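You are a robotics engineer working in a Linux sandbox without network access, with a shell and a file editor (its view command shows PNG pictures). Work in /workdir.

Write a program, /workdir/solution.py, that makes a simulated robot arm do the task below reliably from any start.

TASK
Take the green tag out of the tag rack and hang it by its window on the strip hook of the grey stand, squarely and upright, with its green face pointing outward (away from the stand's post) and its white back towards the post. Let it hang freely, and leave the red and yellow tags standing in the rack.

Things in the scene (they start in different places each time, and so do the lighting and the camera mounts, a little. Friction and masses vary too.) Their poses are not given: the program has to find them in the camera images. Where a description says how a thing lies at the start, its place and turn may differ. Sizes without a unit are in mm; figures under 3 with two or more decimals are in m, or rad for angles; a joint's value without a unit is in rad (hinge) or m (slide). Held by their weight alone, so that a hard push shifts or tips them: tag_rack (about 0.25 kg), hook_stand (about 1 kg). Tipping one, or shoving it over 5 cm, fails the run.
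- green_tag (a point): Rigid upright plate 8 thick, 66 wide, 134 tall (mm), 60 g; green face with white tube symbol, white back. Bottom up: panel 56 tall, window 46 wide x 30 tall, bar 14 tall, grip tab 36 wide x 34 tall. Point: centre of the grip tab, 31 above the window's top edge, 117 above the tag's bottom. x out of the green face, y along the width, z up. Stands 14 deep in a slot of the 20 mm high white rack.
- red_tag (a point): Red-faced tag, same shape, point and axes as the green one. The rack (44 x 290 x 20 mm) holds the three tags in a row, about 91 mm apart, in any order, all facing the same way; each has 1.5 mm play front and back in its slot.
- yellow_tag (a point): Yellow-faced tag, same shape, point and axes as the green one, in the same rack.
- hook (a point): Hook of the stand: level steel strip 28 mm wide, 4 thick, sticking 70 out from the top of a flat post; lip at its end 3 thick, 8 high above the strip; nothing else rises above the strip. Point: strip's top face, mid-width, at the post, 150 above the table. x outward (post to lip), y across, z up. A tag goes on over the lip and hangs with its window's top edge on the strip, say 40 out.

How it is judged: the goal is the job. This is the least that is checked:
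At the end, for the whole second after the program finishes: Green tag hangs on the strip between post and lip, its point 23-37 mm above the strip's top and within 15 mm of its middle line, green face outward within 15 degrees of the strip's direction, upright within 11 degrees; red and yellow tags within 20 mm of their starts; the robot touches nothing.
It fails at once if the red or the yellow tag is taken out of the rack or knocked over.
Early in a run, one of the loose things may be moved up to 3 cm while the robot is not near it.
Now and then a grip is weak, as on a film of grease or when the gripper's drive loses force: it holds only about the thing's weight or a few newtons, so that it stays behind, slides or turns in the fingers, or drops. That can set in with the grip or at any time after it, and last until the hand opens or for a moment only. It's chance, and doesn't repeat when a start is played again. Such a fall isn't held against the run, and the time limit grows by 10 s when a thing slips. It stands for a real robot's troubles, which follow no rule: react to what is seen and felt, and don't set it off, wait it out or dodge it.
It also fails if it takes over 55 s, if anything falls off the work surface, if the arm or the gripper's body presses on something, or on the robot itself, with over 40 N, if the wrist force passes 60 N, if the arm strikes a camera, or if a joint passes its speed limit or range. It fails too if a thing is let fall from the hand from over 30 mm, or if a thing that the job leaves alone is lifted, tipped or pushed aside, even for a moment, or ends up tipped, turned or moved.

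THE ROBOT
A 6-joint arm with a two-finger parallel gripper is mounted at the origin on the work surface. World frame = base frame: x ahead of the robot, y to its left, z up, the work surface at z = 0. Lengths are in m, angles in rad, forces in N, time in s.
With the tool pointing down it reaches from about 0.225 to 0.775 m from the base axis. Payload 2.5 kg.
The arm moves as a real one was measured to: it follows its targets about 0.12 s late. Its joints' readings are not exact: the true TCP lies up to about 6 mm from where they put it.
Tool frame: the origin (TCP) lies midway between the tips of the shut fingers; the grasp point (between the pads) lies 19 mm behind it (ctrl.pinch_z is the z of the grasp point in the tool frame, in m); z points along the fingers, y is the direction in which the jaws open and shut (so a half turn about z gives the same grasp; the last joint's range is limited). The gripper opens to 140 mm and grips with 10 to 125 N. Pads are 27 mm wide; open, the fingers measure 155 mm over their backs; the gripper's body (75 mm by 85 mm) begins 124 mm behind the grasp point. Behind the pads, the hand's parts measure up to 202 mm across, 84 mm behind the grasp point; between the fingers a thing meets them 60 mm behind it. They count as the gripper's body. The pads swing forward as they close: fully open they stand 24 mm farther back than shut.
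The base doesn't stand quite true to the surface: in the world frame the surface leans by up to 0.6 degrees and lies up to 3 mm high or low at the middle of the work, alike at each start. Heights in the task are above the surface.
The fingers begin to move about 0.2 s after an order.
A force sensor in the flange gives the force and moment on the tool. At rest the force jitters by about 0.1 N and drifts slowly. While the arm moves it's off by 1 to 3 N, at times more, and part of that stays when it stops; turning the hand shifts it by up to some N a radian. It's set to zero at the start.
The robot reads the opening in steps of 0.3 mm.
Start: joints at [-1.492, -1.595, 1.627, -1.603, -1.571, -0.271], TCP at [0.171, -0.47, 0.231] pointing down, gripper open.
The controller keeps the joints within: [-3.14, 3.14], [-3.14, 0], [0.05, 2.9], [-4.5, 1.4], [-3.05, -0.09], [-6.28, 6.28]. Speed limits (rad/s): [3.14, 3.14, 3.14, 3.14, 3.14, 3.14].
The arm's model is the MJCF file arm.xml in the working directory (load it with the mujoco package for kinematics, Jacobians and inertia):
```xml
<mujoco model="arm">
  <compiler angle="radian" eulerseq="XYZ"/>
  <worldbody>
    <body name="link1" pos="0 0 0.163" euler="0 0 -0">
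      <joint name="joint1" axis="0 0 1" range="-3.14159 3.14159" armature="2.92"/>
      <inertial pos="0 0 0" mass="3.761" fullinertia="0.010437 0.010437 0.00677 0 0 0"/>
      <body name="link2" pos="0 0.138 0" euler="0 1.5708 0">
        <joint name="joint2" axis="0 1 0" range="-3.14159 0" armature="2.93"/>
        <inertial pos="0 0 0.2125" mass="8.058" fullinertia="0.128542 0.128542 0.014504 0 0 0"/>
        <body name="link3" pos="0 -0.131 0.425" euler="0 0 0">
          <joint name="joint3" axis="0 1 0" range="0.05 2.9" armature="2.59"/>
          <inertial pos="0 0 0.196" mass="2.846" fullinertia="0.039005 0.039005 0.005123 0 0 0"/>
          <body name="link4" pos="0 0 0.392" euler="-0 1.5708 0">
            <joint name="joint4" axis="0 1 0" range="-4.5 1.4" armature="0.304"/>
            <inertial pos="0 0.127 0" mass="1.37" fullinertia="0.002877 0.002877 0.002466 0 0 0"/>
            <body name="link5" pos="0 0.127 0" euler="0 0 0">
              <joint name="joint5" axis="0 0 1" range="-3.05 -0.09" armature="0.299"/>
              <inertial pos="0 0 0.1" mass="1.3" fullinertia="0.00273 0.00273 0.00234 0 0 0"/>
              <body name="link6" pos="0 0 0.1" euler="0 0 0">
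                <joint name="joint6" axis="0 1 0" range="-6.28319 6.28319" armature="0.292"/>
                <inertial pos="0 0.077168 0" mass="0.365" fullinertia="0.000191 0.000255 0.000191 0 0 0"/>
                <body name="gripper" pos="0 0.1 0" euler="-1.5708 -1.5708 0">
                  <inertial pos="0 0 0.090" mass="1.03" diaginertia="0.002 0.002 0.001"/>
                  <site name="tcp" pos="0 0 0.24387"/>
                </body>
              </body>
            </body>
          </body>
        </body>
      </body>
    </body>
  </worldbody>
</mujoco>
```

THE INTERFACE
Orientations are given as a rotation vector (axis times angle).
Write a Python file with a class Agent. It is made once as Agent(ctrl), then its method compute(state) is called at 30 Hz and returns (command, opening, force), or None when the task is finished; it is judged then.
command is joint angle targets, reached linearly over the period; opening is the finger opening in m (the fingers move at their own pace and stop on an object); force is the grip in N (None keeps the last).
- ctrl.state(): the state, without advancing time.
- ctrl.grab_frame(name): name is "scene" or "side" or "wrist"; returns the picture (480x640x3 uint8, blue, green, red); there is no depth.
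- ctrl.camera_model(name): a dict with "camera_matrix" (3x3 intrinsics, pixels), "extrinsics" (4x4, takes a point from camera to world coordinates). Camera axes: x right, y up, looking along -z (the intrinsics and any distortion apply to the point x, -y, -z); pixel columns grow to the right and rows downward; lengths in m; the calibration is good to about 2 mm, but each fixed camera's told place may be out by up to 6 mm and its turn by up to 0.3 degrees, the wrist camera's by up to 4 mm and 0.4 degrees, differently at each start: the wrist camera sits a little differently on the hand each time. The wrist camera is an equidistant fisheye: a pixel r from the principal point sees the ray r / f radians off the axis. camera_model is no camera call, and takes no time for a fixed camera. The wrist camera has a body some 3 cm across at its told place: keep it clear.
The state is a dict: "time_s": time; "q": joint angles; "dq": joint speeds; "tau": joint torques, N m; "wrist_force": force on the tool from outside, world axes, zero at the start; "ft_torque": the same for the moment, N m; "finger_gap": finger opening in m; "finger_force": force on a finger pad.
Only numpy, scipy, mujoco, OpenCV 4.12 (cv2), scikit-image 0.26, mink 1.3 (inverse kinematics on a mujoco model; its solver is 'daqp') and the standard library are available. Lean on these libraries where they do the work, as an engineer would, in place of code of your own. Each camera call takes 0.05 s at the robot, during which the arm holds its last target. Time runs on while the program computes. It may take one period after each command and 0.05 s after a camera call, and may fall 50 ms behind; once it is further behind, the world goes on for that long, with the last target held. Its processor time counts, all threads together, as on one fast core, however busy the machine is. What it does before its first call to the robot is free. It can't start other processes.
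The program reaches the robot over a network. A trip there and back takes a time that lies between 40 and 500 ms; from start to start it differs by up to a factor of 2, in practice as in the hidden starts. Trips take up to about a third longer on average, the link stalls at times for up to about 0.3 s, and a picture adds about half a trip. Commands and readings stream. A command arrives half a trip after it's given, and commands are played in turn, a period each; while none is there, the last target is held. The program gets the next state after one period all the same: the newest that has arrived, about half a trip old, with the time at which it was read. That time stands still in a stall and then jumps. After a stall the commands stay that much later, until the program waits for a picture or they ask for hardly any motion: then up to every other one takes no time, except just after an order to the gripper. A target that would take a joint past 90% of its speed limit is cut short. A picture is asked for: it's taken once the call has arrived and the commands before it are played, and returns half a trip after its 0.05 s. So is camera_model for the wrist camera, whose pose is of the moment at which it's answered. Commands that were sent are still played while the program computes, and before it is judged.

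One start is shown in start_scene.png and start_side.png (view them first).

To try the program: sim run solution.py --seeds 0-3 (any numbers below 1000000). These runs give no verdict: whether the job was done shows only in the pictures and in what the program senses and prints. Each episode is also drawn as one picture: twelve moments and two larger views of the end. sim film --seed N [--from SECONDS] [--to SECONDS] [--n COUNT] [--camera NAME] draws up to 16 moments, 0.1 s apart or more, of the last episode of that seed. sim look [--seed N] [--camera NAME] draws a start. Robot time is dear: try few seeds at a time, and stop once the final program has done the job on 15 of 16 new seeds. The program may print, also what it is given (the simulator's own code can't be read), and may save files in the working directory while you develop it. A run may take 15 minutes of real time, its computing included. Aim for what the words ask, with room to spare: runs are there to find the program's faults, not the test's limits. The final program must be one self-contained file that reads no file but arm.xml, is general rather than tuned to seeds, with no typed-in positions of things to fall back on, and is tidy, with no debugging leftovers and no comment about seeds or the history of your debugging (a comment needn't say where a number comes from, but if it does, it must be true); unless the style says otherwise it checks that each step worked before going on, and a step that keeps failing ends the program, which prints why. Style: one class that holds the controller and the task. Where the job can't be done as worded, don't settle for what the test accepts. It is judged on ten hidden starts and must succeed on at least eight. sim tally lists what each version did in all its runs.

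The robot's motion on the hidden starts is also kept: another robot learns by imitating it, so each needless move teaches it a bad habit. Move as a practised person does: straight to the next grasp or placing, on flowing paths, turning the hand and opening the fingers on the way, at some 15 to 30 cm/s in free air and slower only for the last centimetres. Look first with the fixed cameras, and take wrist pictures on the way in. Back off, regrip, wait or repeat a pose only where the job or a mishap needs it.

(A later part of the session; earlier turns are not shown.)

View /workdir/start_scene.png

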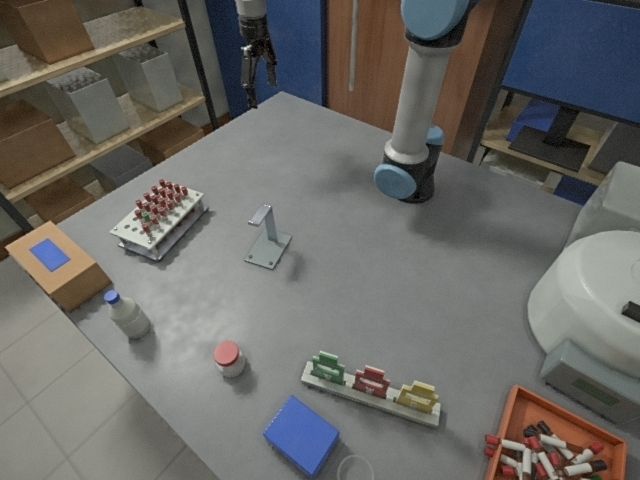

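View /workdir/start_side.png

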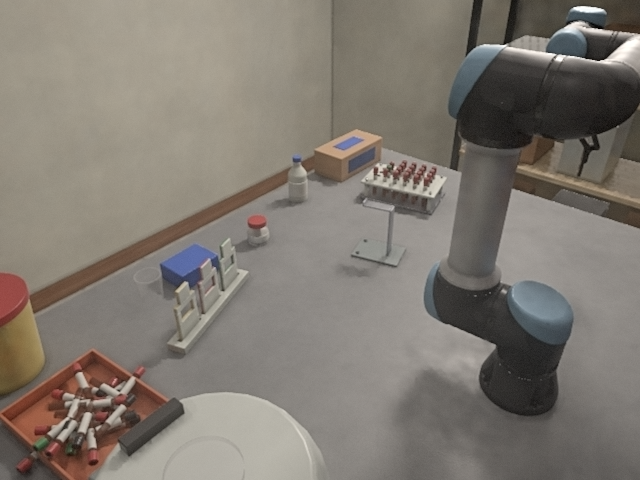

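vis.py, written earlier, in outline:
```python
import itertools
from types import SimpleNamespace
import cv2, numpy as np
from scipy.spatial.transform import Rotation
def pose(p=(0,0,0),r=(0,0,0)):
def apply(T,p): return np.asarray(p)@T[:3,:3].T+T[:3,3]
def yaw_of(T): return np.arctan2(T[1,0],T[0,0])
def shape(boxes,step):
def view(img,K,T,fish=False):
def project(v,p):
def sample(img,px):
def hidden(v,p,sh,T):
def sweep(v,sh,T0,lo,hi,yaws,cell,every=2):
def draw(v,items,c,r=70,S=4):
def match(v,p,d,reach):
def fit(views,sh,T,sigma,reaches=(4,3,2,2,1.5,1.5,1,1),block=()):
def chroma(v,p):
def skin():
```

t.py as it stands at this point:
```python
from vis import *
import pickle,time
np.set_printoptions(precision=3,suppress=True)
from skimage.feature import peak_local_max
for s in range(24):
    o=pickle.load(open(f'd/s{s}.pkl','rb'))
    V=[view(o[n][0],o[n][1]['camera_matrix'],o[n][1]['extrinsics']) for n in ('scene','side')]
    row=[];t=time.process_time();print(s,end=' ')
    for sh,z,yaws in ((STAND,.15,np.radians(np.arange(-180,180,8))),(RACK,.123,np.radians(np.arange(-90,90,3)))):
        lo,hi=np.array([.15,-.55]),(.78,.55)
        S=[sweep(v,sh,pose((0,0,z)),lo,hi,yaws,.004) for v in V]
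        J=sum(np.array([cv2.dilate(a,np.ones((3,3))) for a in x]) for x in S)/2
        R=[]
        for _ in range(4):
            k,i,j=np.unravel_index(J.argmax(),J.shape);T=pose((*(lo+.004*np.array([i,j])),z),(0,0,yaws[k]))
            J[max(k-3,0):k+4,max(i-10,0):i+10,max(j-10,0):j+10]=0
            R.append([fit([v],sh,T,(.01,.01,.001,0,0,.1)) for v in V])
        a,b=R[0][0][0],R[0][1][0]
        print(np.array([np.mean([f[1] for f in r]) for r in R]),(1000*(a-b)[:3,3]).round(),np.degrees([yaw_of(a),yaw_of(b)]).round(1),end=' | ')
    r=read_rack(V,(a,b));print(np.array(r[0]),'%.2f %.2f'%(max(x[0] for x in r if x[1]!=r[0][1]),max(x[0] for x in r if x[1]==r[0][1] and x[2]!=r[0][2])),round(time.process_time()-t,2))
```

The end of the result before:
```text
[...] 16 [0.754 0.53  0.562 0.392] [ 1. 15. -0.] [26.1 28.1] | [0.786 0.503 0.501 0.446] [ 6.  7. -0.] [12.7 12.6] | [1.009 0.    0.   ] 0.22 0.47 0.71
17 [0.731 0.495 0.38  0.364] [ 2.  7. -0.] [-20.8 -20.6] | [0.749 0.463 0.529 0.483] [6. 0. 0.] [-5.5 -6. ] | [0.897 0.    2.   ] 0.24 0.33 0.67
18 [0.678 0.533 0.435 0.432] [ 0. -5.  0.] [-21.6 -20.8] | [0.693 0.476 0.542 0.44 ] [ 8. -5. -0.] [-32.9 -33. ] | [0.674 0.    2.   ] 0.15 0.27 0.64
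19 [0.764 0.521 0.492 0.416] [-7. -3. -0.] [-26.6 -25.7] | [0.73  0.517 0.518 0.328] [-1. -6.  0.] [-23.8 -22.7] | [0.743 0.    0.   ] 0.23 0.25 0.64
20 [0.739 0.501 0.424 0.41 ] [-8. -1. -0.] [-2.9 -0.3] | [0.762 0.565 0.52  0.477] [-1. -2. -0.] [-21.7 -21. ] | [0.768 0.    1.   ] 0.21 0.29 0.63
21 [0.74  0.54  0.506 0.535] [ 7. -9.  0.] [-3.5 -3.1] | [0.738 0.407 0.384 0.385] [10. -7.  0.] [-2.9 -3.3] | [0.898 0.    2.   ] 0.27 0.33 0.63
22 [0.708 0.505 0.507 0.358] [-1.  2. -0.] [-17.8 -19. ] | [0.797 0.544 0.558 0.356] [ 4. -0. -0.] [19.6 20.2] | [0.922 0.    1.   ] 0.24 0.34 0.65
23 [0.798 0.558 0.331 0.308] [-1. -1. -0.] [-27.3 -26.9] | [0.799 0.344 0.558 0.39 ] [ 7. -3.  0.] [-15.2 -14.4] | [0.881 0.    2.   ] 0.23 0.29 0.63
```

```bash
cd /workdir; cat vis.py > ex.py; cat >> ex.py <<'E'
import mujoco,mink,pickle
class Agent:
    def __init__(s,c):
        s.c=c;s.m=mujoco.MjModel.from_xml_path('arm.xml');s.cf=mink.Configuration(s.m);s.ft=mink.FrameTask('tcp','site',1,1);s.g=s.run();s.o=.14;s.log=[];s.tr=[]
    def fk(s,q):
        s.cf.update(q);return s.cf.get_transform_frame_to_world('tcp','site').as_matrix()
    def ik(s,T,q):
        s.cf.update(q);s.ft.set_target(mink.SE3.from_matrix(T))
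        for _ in range(3): s.cf.integrate_inplace(mink.solve_ik(s.cf,[s.ft],1,'daqp',damping=1e-6),1)
        return s.cf.q
    def compute(s,st):
        s.st=st
        try: next(s.g)
        except StopIteration: return None
        s.tr.append((st,s.q))
        return s.q,s.o,40
    def go(s,T,v=.2):
        A=s.fk(s.q);r=Rotation.from_matrix(T[:3,:3]@A[:3,:3].T).as_rotvec();n=int(30*max(.6,np.linalg.norm((T-A)[:3,3])/v))
        for u in np.arange(1,n+1)/n:
            u=u*u*(3-2*u);B=pose(r=r*u)@A;B[:3,3]=(A+u*(T-A))[:3,3];s.q=s.ik(B,s.q);yield
    def wait(s,n):
        for _ in range(n): yield
    def snap(s,n,lab=''):
        im=s.c.grab_frame(n);st=s.c.state()
        if n=='wrist': K,T=s.K,s.fk(st['q'])@s.he
        else: m=s.c.camera_model(n);K,T=m['camera_matrix'],m['extrinsics']
        s.log.append((lab,n,im,K,T,s.fk(st['q'])));return view(im,K,T,n=='wrist')
    def run(s):
        np.set_printoptions(precision=4,suppress=True)
        s.q=s.st['q'];m=s.c.camera_model('wrist');s.K=m['camera_matrix'];s.he=np.linalg.inv(s.fk(s.q))@m['extrinsics']
        V=[s.snap(n) for n in('scene','side')];F=[]
        for sh,z,yaws in ((STAND,.15,np.radians(np.arange(-180,180,8))),(RACK,.123,np.radians(np.arange(-90,90,3)))):
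            lo,hi=np.array([.15,-.55]),(.78,.55)
            J=sum(np.array([cv2.dilate(a,np.ones((3,3))) for a in sweep(v,sh,pose((0,0,z)),lo,hi,yaws,.004)]) for v in V)
            k,i,j=np.unravel_index(J.argmax(),J.shape);T=pose((*(lo+.004*np.array([i,j])),z),(0,0,yaws[k]))
            F.append([fit([v],sh,T,(.01,.01,.001,0,0,.1))[0] for v in V])
        _,fl,k=read_rack(V,F[1])[0];hook=F[0][0];rack=F[1][0];slot=pose((0,.091*(k-1),0));tag=rack@slot
        G=pose((0,0,-.015),np.pi*np.array([1,-1,0])/2**.5);s.o=.05
        yield from s.go(tag@pose((0,0,.09))@G);yield from s.wait(4)
        v=s.snap('wrist','look');r2,q=fit([v],RACK,rack,(.01,.01,.003,.005,.005,.05),(10,8,6,4,3,2,1.5,1,1));print(rack[:3,3],r2[:3,3],q)
        tag,q=fit([v],TAG,r2@slot,(.003,.003,0,0,.1,.02));print((r2@slot)[:3,3],tag[:3,3],q);t0=tag;tag=pose(tag[:3,3],(0,0,yaw_of(r2)))
        yield from s.go(tag@pose((0,0,.05))@G);yield from s.wait(4);s.snap('wrist','look2')
        yield from s.go(tag@G,.08);s.o=0;yield from s.wait(25);s.snap('wrist','grip');print(s.st)
        yield from s.go(tag@pose((0,0,.16))@G);yield from s.go(hook@pose((.115,0,.13))@G);yield from s.go(hook@pose((.115,0,.048))@G);yield from s.wait(4)
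        v=s.snap('wrist','pre');s.snap('scene','pre');s.snap('side','pre')
        h2,q=fit([v],STAND,hook,(.01,.01,.003,.005,.005,.05),(10,8,6,4,3,2,1.5,1,1));print(hook[:3,3],h2[:3,3],q)
        yield from s.go(h2@pose((.09,0,.048))@G);yield from s.go(h2@pose((.04,0,.048))@G,.06);yield from s.wait(4);s.snap('wrist','on')
        f0=s.st['wrist_force']
        for z in np.arange(.048,.024,-.0004):
            s.q=s.ik(h2@pose((.04,0,z))@G,s.q);yield
            if s.st['wrist_force'][2]-f0[2]>5:break
        print('touch',z,(np.linalg.inv(h2)@s.fk(s.st['q'])@np.linalg.inv(G))[:3,3])
        s.o=.04;yield from s.wait(20);yield from s.go(h2@pose((.04,0,.11))@G);yield from s.wait(4);s.snap('wrist','end');s.snap('scene','end')
        k=int(V[0].img.sum())%100000;print('id',k);pickle.dump((s.log,s.tr,r2,t0,h2,G),open(f'/workdir/d/e{k}.pkl','wb'))
E
sim run ex.py --seeds 0-2
```

```text
seed 0: ran (18.28 s, 0.65 s of it while the program computed)
  peaks (forces smoothed over 0.04 s; joint_speed as a share of its limit): {'wrist_N': 39.48, 'joint_speed': 0.37}
  printed:
    [0.61   0.0685 0.123 ] [0.6164 0.0695 0.1232] 0.46254593656833576
    [0.6164 0.0695 0.1232] [0.6155 0.0722 0.1232] 0.6860759147503216
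    {'time_s': 7.4, 'q': array([-0.1012, -1.2589,  1.5575, -1.8698, -1.5708,  2.2048]), 'dq': array([-0.0015,  0.0007,  0.0009, -0.0019,  0.0012, -0.0016]), 'tau': array([  0.115 , -36.0988, -22.2037,  -2.4398,   0.0436,   0.0127]), 'wrist_force': array([ 3.8463, -3.1605,  1.1104]), 'ft_torque': array([-0.1449, -0.2361,  0.0141]), 'finger_force': 42.96874523162842, 'finger_gap': 0.006359999999999999}
    [ 0.3842 -0.2361  0.15  ] [ 0.3831 -0.2432  0.1505] 0.41344268734725015
    touch 0.029200000000000115 [ 0.0401 -0.      0.0323]
    id 88
seed 1: ran (19.56 s, 0.68 s of it while the program computed)
  peaks (forces smoothed over 0.04 s; joint_speed as a share of its limit): {'wrist_N': 33.99, 'joint_speed': 0.29}
  printed:
    [0.4419 0.3053 0.1228] [0.4413 0.3101 0.1234] 0.6216506341606167
    [0.4674 0.2229 0.1234] [0.4665 0.2226 0.1234] 0.5041844742054171
    {'time_s': 7.8083, 'q': array([ 0.183 , -1.4979,  1.8481, -1.9214, -1.5708,  1.4628]), 'dq': array([ 0.0034, -0.0002, -0.0006, -0.0008,  0.0015,  0.0014]), 'tau': array([ -0.1188, -24.8173, -21.7818,  -2.5887,  -0.0178,   0.0004]), 'wrist_force': array([-0.3721,  0.0075,  1.8642]), 'ft_torque': array([-0.0075,  0.1001,  0.0014]), 'finger_force': 41.12821161746979, 'finger_gap': 0.006625}
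    [ 0.5351 -0.2313  0.1499] [ 0.5389 -0.2394  0.1497] 0.3649194062605398
    touch 0.029600000000000112 [0.04   0.     0.0332]
    id 89206
seed 2: ran (19.62 s, 0.69 s of it while the program computed)
  peaks (forces smoothed over 0.04 s; joint_speed as a share of its limit): {'wrist_N': 27.15, 'joint_speed': 0.34}
  printed:
    [0.5816 0.2634 0.1228] [0.5823 0.2602 0.1223] 0.5215581832316905
    [0.5823 0.2602 0.1223] [0.5812 0.2612 0.1223] 0.6162277915544093
    {'time_s': 8.3083, 'q': array([ 0.2105, -1.218 ,  1.5039, -1.8571, -1.5708,  2.1489]), 'dq': array([ 0.0008, -0.0014,  0.0037, -0.0003,  0.0009,  0.0013]), 'tau': array([  0.0451, -37.8123, -22.3135,  -2.5117,   0.0639,  -0.0017]), 'wrist_force': array([-0.3691, -0.7147,  1.1917]), 'ft_torque': array([-0.0363, -0.0498,  0.0095]), 'finger_force': 44.26610469818115, 'finger_gap': 0.006359999999999999}
    [ 0.6019 -0.1771  0.1499] [ 0.6023 -0.1736  0.15  ] 0.4222034948823074
    touch 0.02840000000000012 [ 0.0401 -0.      0.0315]
    id 49874
seed 0 drawn, picture: /workdir/pics/film_27_0.png
seed 1 drawn, picture: /workdir/pics/film_27_1.png
seed 2 drawn, picture: /workdir/pics/film_27_2.png
3 run
```

```bash
cd /workdir; cat > t.py <<'E'
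from vis import *
import pickle
rows=[];r2s=[]
for k in (88,89206,49874):
    log,tr,r2,t0,h2,G=pickle.load(open(f'd/e{k}.pkl','rb'))
    L={(l[0],l[1]):(view(l[2],l[3],l[4],l[1]=='wrist'),l[5]) for l in log}
    rows.append(np.hstack([L[a,'wrist'][0].img for a in ('look','pre','end')]))
    v,tool=L['pre','wrist'];tg=tool@np.linalg.inv(G)
    r2s.append(np.hstack([draw(L['look','wrist'][0],[(RACK,r2)],t0[:3,3],105,3),draw(v,[],apply(h2,(.05,0,-.03)),105,3),draw(v,[(STAND,h2),(TAG,tg)],apply(h2,(.05,0,-.03)),105,3)]))
cv2.imwrite('m.png',np.vstack(rows));cv2.imwrite('m2.png',np.vstack(r2s))
E
python t.py
```

View /workdir/m.png

View /workdir/m2.png

View /workdir/pics/film_27_1.png

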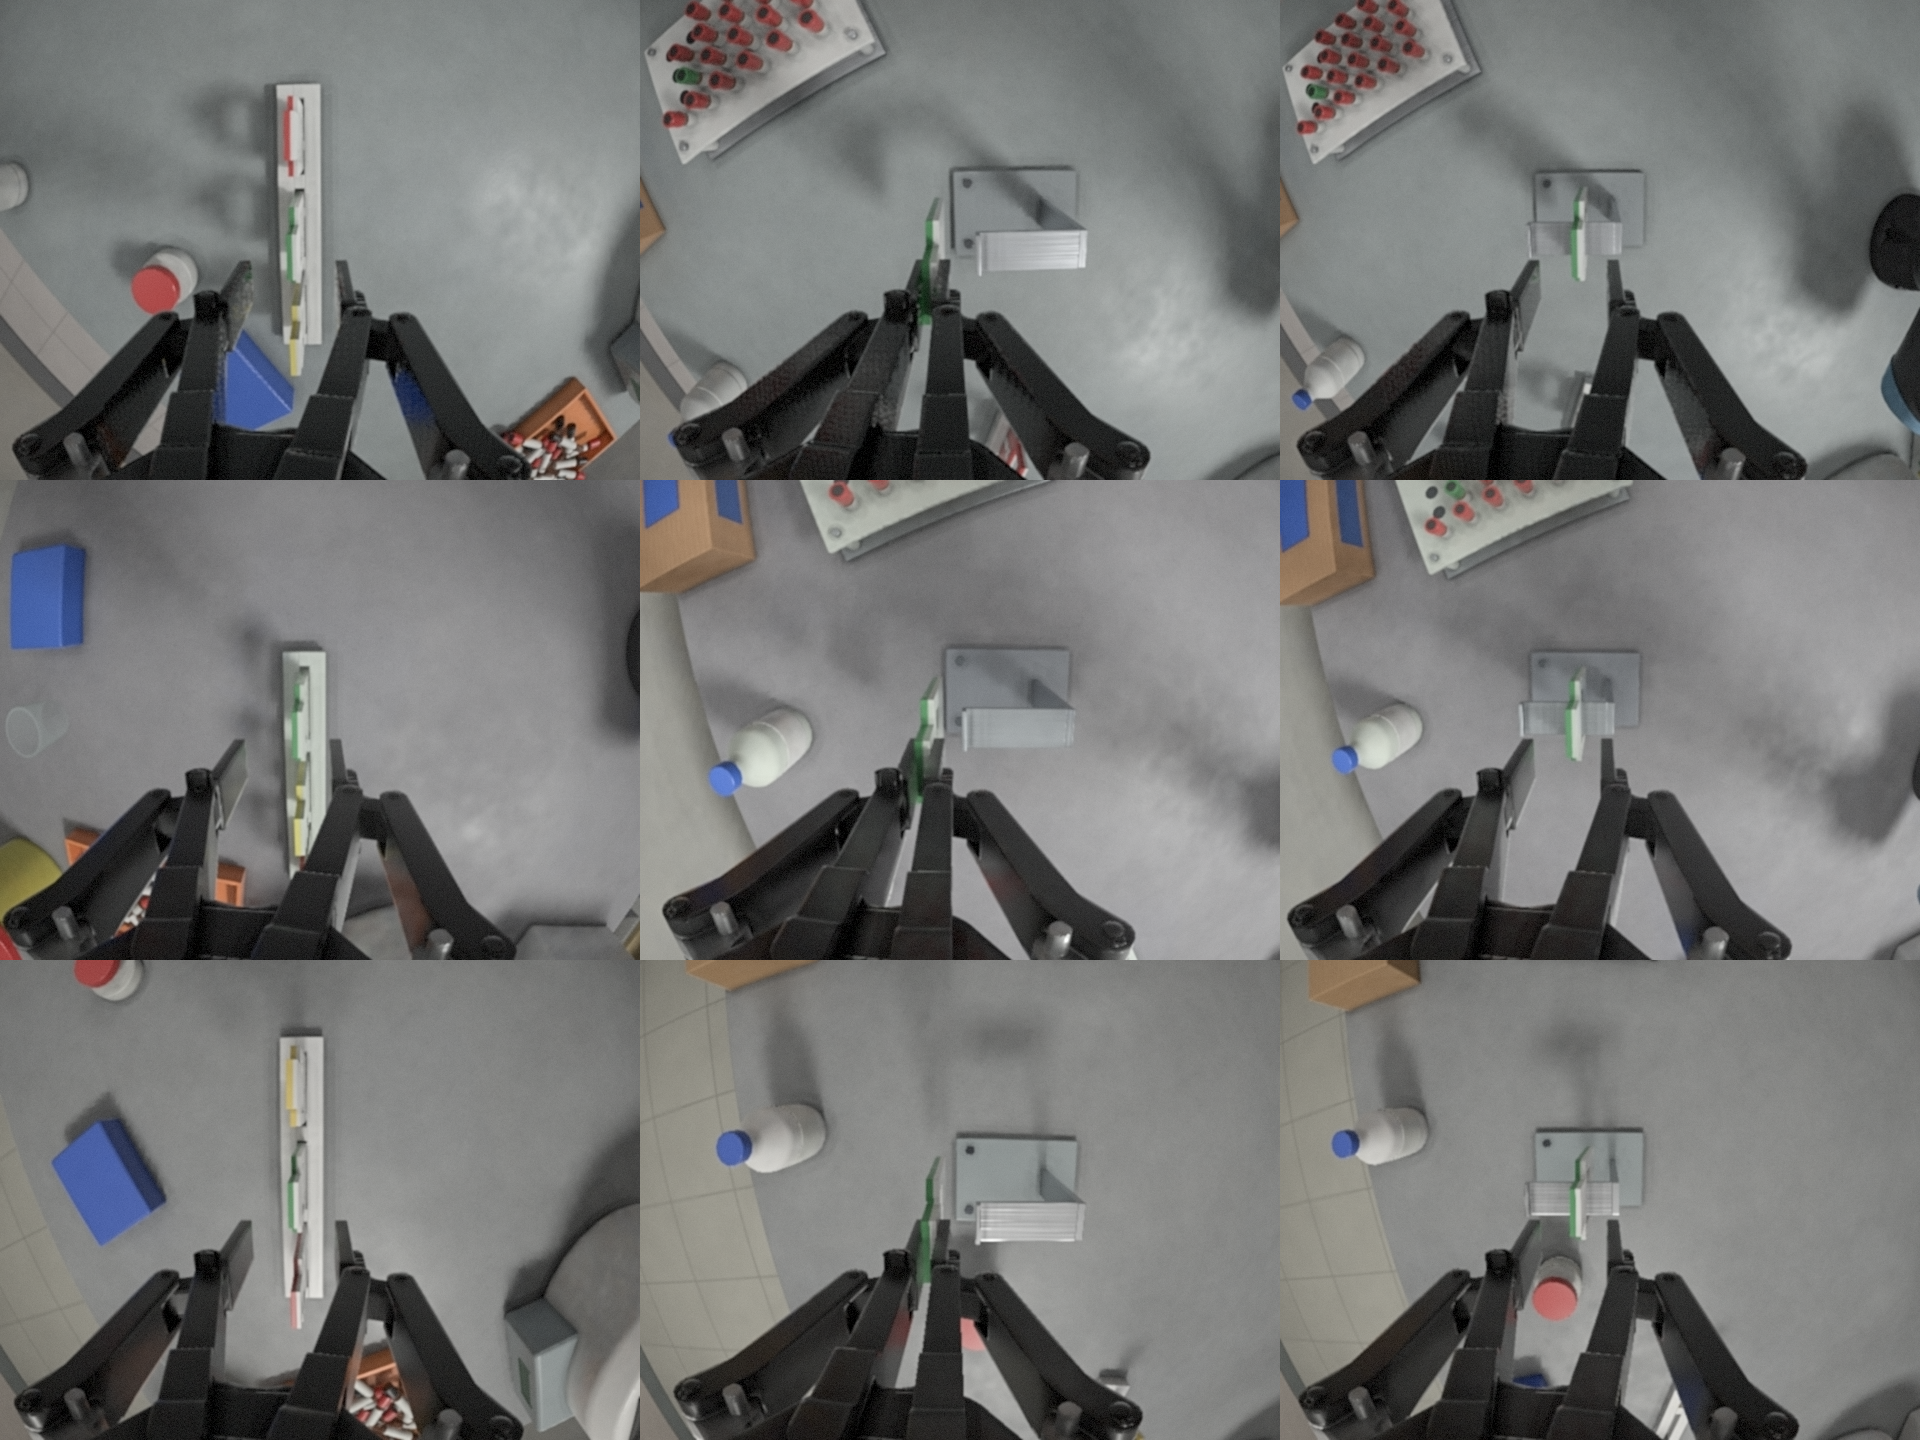

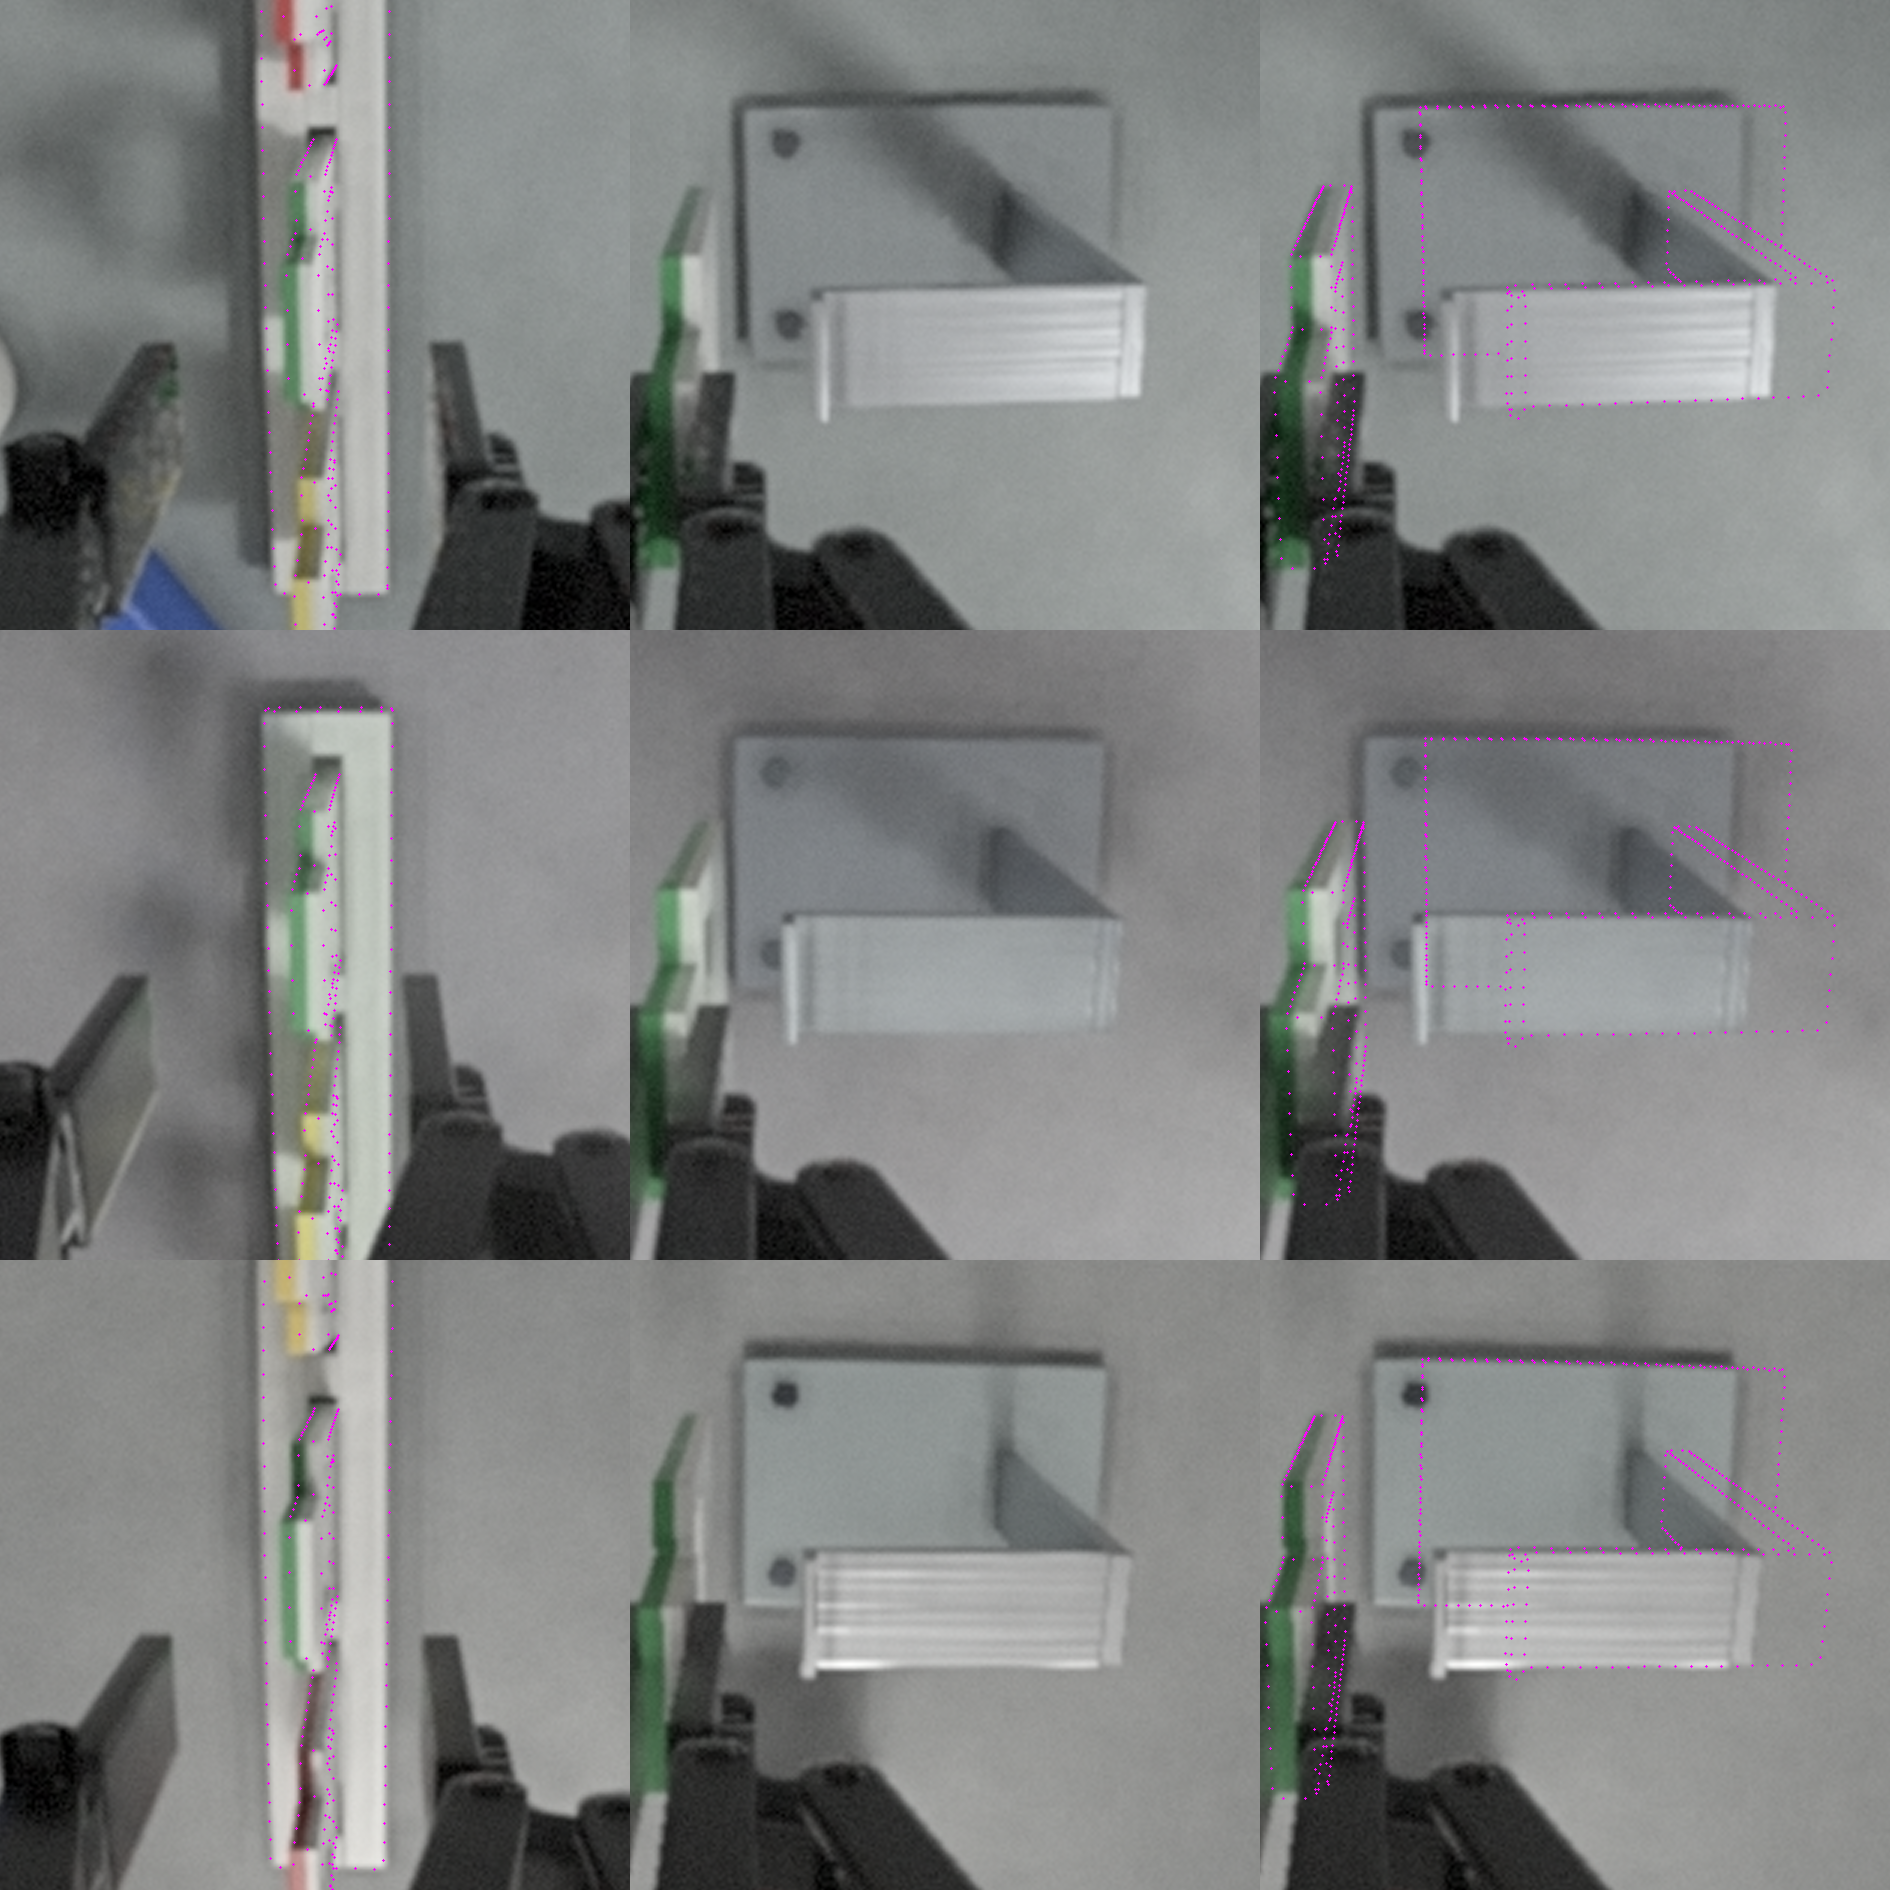

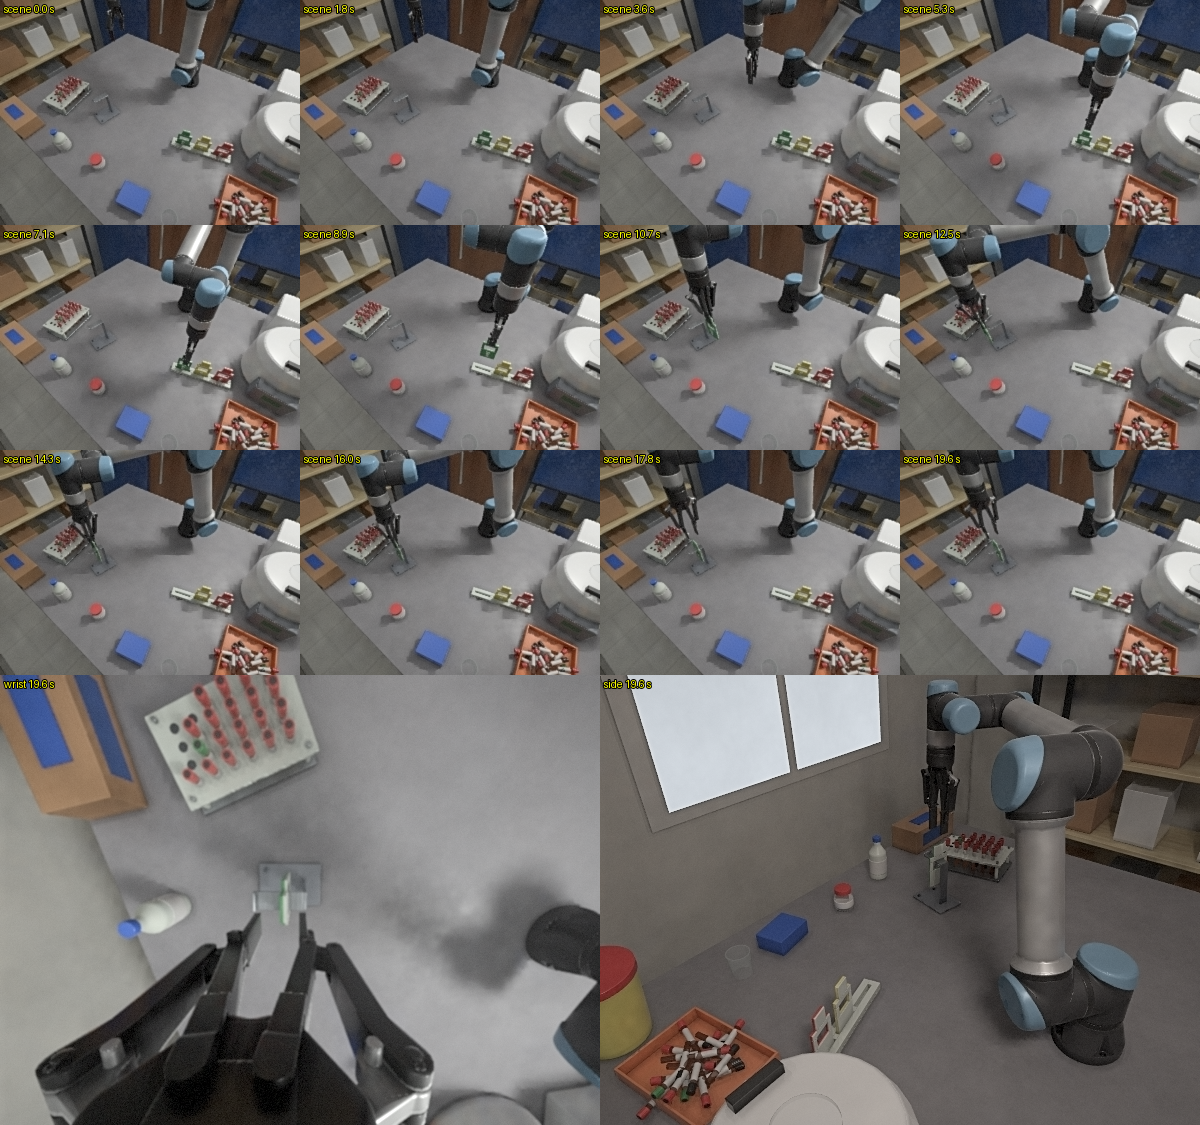

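```bash
cd /workdir; cat > t.py <<'E'
from vis import *
import pickle
np.set_printoptions(precision=4,suppress=True)
r2s=[]
for k in (88,89206,49874):
    log,tr,r2,t0,h2,G=pickle.load(open(f'd/e{k}.pkl','rb'))
    L={(l[0],l[1]):(view(l[2],l[3],l[4],l[1]=='wrist'),l[5]) for l in log}
    v,tool=L['pre','wrist'];tg=tool@np.linalg.inv(G);print((np.linalg.inv(h2)@tg)[:3,3])
    c=apply(h2,(.05,0,-.05))
    r2s.append(np.hstack([draw(L['pre',n][0],[(STAND,h2),(TAG,tg)],c,60,4) for n in ('scene','side')]+[draw(L[n,'wrist'][0],[(STAND,h2)],c,120,2) for n in('on','end')]))
    print([ (round(s['time_s'],2),s['finger_gap'].__round__(4),round(s['finger_force']),*s['wrist_force'].round(1).tolist()) for s,q in tr[::6]] if k==88 else '')
cv2.imwrite('m2.png',np.vstack(r2s))
E
python t.py
```

View /workdir/m2.png

```text
[0.1126 0.0041 0.0476]
[(0.0, 0.1399, 0, 0.0, 0.0, 0.0), (1.36, 0.1399, 0, -0.2, -0.1, -0.1), (1.54, 0.124, 0, -0.6, -0.2, -0.5), (1.73, 0.0761, 0, 0.2, -0.0, -0.5), (1.96, 0.0501, 0, 0.5, -1.1, -0.3), (2.15, 0.0501, 0, -0.4, 0.3, -0.5), (2.36, 0.0501, 0, -0.0, -0.1, -0.5), (2.55, 0.0501, 0, 0.9, -0.7, -0.2), (2.76, 0.0501, 0, 2.5, 0.5, -1.2), (2.96, 0.0501, 0, 1.4, -0.9, 0.4), (3.16, 0.0501, 0, 1.7, -1.3, -0.9), (3.36, 0.0501, 0, 2.3, -2.7, -0.6), (3.56, 0.0501, 0, 3.6, -3.4, -0.7), (3.76, 0.0501, 0, 3.7, -2.5, 0.6), (3.96, 0.0501, 0, 3.1, -1.8, -0.3), (4.16, 0.0501, 0, 3.7, -4.5, -0.5), (4.36, 0.0501, 0, 3.5, -3.0, -0.8), (4.56, 0.0501, 0, 4.3, -2.2, -0.8), (4.73, 0.0501, 0, 4.1, -3.4, 0.1), (5.18, 0.0501, 0, 3.4, -3.7, -0.1), (5.38, 0.0501, 0, 3.5, -3.0, 0.7), (5.58, 0.0501, 0, 3.5, -3.2, 0.1), (6.03, 0.0501, 0, 3.9, -3.2, -0.0), (6.23, 0.0501, 0, 3.4, -3.7, 0.8), (6.42, 0.0501, 0, 2.9, -3.3, -0.2), (6.62, 0.0501, 0, 3.2, -3.3, -0.2), (6.83, 0.0501, 0, 3.7, -3.2, -0.2), (7.02, 0.0193, 0, 3.4, -3.1, -0.1), (7.21, 0.0064, 43, 3.6, -3.1, 1.1), (7.67, 0.0064, 43, 3.9, -3.0, 0.8), (7.87, 0.0064, 43, 3.8, -3.1, -1.4), (8.07, 0.0064, 43, 3.0, -2.5, -2.2), (8.27, 0.0064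, 43, 4.0, -3.2, -1.4), (8.46, 0.0064, 43, 3.2, -3.3, 0.2), (8.67, 0.0064, 43, 3.6, -3.2, -0.5), (8.86, 0.0064, 43, 3.7, -2.5, -1.6), (9.05, 0.0064, 43, 3.1, -3.2, -0.7), (9.27, 0.0064, 43, 4.6, -2.5, -0.8), (9.45, 0.0064, 43, 4.0, -2.5, -0.0), (9.67, 0.0064, 43, 3.9, -3.1, 0.2), (9.87, 0.0064, 43, 2.9, -2.7, -1.3), (10.07, 0.0064, 43, 3.5, -2.0, -1.7), (10.25, 0.0064, 43, 1.9, -2.4, -0.7), (10.46, 0.0064, 43, 3.2, -2.5, -1.3), (10.67, 0.0064, 43, 3.9, -2.7, 1.5), (10.87, 0.0064, 43, 2.4, -3.0, -0.6), (11.03, 0.0064, 43, 3.4, -2.8, -1.3), (11.9, 0.0064, 43, 3.3, -2.4, -1.0), (12.1, 0.0064, 43, 3.6, -2.5, -1.0), (12.3, 0.0064, 43, 3.0, -1.8, -1.2), (12.51, 0.0064, 43, 3.7, -1.6, -1.0), (12.7, 0.0064, 43, 3.8, -2.7, -0.9), (12.92, 0.0064, 43, 3.3, -2.8, -1.2), (13.12, 0.0064, 43, 2.7, -1.8, -0.7), (13.53, 0.0064, 43, 2.9, -2.0, -0.9), (13.74, 0.0064, 43, 3.1, -2.2, -0.6), (13.95, 0.0064, 43, 2.4, -1.9, -0.5), (14.15, 0.0064, 43, 3.0, -1.5, -0.6), (14.35, 0.0064, 43, 3.2, -2.2, -0.6), (14.53, 0.0064, 43, 3.4, -2.2, -0.3), (14.74, 0.0064, 43, 3.1, -2.2, -1.0), (14.94, 0.0064, 43, 3.1, -2.5, -0.8), (15.15, 0.0064, 45, -0.4, 1.2, 20.1), (15.34, 0.0064, 47, -2.7, 4.0, 38.4), (15.55, 0.0371, 0, 3.0, -2.7, -0.3), (15.72, 0.04, 0, 3.3, -2.4, 0.0), (15.95, 0.04, 0, 3.4, -2.1, -0.4), (16.14, 0.04, 0, 3.7, -2.1, -1.5), (16.35, 0.04, 0, 3.1, -2.8, -0.1)]
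[0.1095 0.0066 0.0483]

[ 0.115  -0.0022  0.0486]
```

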